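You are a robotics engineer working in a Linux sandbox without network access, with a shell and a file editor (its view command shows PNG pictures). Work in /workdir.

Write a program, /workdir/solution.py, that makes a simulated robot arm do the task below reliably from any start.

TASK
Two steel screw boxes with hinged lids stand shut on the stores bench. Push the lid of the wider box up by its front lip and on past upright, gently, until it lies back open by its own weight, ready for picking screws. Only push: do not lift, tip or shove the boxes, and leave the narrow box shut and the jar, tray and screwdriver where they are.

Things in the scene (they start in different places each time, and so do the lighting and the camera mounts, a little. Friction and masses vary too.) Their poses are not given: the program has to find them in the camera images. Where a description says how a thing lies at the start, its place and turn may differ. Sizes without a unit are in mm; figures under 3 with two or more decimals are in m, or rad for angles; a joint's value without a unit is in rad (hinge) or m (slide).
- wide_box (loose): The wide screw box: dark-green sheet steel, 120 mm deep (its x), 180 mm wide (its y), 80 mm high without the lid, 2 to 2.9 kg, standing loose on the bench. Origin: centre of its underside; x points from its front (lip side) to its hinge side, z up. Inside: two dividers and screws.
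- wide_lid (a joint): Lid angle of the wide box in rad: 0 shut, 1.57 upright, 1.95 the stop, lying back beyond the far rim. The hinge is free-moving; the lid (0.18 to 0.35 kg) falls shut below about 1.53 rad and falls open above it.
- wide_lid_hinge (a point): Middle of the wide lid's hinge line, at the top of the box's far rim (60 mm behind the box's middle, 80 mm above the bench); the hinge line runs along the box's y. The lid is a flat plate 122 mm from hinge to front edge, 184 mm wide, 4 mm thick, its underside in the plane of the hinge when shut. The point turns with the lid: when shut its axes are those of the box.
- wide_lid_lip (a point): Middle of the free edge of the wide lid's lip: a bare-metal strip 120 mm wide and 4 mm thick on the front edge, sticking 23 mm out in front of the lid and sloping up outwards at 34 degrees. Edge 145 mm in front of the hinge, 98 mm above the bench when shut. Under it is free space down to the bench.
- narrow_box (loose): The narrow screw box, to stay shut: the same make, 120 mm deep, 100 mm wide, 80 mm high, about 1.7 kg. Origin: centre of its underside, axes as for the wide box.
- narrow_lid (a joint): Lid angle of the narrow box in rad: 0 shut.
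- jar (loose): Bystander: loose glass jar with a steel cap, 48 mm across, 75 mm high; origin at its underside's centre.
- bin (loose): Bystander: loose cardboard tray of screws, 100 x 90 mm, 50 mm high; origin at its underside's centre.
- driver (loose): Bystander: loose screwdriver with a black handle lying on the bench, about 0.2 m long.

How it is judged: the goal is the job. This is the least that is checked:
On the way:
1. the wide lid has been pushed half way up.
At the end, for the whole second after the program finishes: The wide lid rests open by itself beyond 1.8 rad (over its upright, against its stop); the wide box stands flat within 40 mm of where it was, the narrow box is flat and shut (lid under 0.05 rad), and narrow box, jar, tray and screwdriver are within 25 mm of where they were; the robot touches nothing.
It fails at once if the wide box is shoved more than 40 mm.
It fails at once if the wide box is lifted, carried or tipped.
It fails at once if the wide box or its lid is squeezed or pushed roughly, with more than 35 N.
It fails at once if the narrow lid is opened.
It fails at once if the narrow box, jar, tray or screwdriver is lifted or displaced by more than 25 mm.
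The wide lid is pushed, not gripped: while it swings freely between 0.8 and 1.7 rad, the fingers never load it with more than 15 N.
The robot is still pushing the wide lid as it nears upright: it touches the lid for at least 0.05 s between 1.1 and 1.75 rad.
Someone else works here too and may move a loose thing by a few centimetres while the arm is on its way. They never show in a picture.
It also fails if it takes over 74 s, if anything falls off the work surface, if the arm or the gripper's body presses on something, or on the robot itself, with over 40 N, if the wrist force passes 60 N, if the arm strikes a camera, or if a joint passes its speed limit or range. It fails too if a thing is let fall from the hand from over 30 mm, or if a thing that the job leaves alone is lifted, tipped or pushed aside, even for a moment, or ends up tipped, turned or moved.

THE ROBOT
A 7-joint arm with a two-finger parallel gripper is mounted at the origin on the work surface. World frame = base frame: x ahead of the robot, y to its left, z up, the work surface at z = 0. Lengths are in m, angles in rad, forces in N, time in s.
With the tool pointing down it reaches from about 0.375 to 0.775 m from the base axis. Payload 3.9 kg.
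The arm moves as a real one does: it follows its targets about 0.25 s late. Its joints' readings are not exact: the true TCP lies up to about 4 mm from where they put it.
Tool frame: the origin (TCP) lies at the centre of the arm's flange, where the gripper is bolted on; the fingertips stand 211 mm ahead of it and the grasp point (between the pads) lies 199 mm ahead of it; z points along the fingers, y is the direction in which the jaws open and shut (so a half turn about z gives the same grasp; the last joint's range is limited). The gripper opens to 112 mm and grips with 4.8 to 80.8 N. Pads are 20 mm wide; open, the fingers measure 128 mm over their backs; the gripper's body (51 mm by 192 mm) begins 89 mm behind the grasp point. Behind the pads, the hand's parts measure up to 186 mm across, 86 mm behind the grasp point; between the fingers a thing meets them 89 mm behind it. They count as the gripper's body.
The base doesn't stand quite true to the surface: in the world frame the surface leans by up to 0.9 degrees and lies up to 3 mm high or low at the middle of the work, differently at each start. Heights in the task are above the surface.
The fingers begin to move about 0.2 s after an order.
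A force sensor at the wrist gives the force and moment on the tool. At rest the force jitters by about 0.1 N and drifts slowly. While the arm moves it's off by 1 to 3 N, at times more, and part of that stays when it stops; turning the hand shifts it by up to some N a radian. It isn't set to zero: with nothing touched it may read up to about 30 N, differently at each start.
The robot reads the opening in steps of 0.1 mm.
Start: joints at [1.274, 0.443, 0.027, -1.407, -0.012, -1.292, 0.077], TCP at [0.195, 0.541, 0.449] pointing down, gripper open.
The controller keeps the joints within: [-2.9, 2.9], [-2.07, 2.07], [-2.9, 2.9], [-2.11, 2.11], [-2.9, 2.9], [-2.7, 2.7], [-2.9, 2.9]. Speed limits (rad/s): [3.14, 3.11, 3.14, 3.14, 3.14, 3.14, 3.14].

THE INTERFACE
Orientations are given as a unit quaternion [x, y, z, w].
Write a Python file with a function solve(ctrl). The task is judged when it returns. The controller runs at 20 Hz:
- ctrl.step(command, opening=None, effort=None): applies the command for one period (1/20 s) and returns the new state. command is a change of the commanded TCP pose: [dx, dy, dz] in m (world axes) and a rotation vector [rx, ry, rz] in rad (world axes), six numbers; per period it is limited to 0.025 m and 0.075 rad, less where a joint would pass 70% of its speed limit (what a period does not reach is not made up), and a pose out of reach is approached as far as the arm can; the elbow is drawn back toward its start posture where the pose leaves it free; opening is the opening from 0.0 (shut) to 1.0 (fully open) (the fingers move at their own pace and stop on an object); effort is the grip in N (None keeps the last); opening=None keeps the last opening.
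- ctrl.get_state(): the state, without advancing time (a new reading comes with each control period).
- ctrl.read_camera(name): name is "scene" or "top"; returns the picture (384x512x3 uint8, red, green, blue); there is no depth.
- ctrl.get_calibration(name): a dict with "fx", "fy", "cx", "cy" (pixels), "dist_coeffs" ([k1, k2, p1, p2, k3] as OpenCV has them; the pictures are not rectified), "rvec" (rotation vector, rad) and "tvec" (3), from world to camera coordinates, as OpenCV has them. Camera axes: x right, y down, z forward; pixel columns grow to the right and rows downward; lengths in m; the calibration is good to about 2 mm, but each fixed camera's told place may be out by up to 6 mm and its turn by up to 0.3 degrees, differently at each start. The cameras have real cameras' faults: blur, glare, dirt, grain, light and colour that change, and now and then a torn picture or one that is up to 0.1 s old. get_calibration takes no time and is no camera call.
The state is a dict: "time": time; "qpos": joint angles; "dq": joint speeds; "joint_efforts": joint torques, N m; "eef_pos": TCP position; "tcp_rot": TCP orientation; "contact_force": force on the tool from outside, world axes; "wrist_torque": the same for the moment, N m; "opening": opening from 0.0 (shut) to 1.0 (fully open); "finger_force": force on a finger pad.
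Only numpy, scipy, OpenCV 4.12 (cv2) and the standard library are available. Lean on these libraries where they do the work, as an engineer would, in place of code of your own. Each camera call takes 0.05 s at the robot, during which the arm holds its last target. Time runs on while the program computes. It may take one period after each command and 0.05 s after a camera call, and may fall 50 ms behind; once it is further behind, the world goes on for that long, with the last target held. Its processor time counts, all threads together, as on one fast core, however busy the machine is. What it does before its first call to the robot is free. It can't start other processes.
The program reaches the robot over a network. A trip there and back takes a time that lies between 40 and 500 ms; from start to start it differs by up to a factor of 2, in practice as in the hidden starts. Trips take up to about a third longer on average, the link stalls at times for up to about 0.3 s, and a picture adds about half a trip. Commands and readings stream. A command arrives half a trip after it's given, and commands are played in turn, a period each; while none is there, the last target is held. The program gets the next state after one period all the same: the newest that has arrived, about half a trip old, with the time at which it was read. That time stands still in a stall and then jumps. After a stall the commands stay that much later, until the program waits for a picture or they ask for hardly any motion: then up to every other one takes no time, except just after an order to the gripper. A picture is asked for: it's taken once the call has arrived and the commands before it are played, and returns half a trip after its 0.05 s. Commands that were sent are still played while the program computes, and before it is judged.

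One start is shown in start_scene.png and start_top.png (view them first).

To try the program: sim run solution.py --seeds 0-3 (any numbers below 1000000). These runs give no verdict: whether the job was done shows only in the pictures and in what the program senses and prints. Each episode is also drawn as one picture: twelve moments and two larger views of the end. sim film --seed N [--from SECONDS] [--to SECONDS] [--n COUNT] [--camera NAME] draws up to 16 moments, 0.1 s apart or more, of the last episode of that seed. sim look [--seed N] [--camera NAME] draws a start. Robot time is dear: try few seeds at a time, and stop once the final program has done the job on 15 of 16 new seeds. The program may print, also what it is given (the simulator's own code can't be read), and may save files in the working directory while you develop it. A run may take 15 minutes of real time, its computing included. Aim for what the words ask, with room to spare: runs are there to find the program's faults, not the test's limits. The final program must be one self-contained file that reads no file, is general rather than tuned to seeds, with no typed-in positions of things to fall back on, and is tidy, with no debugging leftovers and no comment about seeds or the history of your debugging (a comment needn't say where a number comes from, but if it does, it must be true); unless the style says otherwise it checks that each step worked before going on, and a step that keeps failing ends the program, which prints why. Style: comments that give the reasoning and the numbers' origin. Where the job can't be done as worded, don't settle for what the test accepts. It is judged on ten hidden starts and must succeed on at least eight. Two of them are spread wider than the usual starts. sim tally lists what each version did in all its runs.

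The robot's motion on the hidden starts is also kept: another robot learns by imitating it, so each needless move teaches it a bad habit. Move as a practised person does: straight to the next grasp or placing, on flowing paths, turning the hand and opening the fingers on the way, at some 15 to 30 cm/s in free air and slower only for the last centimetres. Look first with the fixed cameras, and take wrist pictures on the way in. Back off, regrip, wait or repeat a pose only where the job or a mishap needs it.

View /workdir/start_scene.png

View /workdir/start_top.png

```bash
cd /workdir; ls -la; sim --help; sim run --help; sim look --help; sim film --help; nproc; python3 -c "import cv2,scipy,numpy;print(cv2.__version__,scipy.__version__,numpy.__version__)"; python3 -c "import matplotlib"
```

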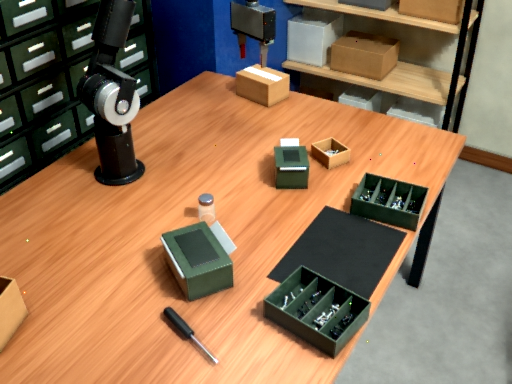

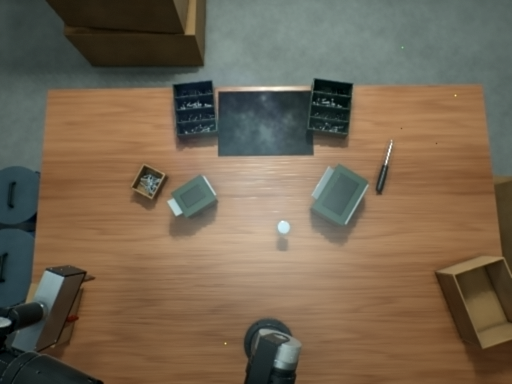

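```text
total 508
drwxr-xr-x  3 agent agent   4096 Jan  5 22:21 .
drwxr-xr-x 23 root  root    4096 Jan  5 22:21 ..
drwxr-xr-x  2 agent agent   4096 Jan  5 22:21 pics
-rw-r--r--  1 agent agent 287979 Jan  1  1970 start_scene.png
-rw-r--r--  1 agent agent 214571 Jan  1  1970 start_top.png
usage: sim [-h] {run,look,film,tally} ...

positional arguments:
  {run,look,film,tally}

options:
  -h, --help            show this help message and exit
usage: sim run [-h] [--seeds SEEDS] [--film] program

positional arguments:
  program

options:
  -h, --help     show this help message and exit
  --seeds SEEDS
  --film
usage: sim look [-h] [--seed SEED] [--camera CAMERA]

options:
  -h, --help       show this help message and exit
  --seed SEED
  --camera CAMERA
usage: sim film [-h] [--seed SEED] [--from START] [--to STOP] [--n N]
                [--camera CAMERA]

options:
  -h, --help       show this help message and exit
  --seed SEED
  --from START
  --to STOP
  --n N
  --camera CAMERA
4
4.12.0 1.16.1 2.3.5
Traceback (most recent call last):
  File "<string>", line 1, in <module>
    import matplotlib
ModuleNotFoundError: No module named 'matplotlib'
```

```bash
cd /workdir; for s in 1 2; do sim look --seed $s; done; sim look --seed 3 --camera top; ls -la pics; sim tally
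```

```text
picture: /workdir/pics/look_1.png
picture: /workdir/pics/look_2.png
picture: /workdir/pics/look_3.png
total 796
drwxr-xr-x 2 agent agent   4096 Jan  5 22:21 .
drwxr-xr-x 3 agent agent   4096 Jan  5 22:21 ..
-rw-r--r-- 1 agent agent 283343 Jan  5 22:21 look_1.png
-rw-r--r-- 1 agent agent 274313 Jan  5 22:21 look_2.png
-rw-r--r-- 1 agent agent 245361 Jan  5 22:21 look_3.png
no runs yet
```

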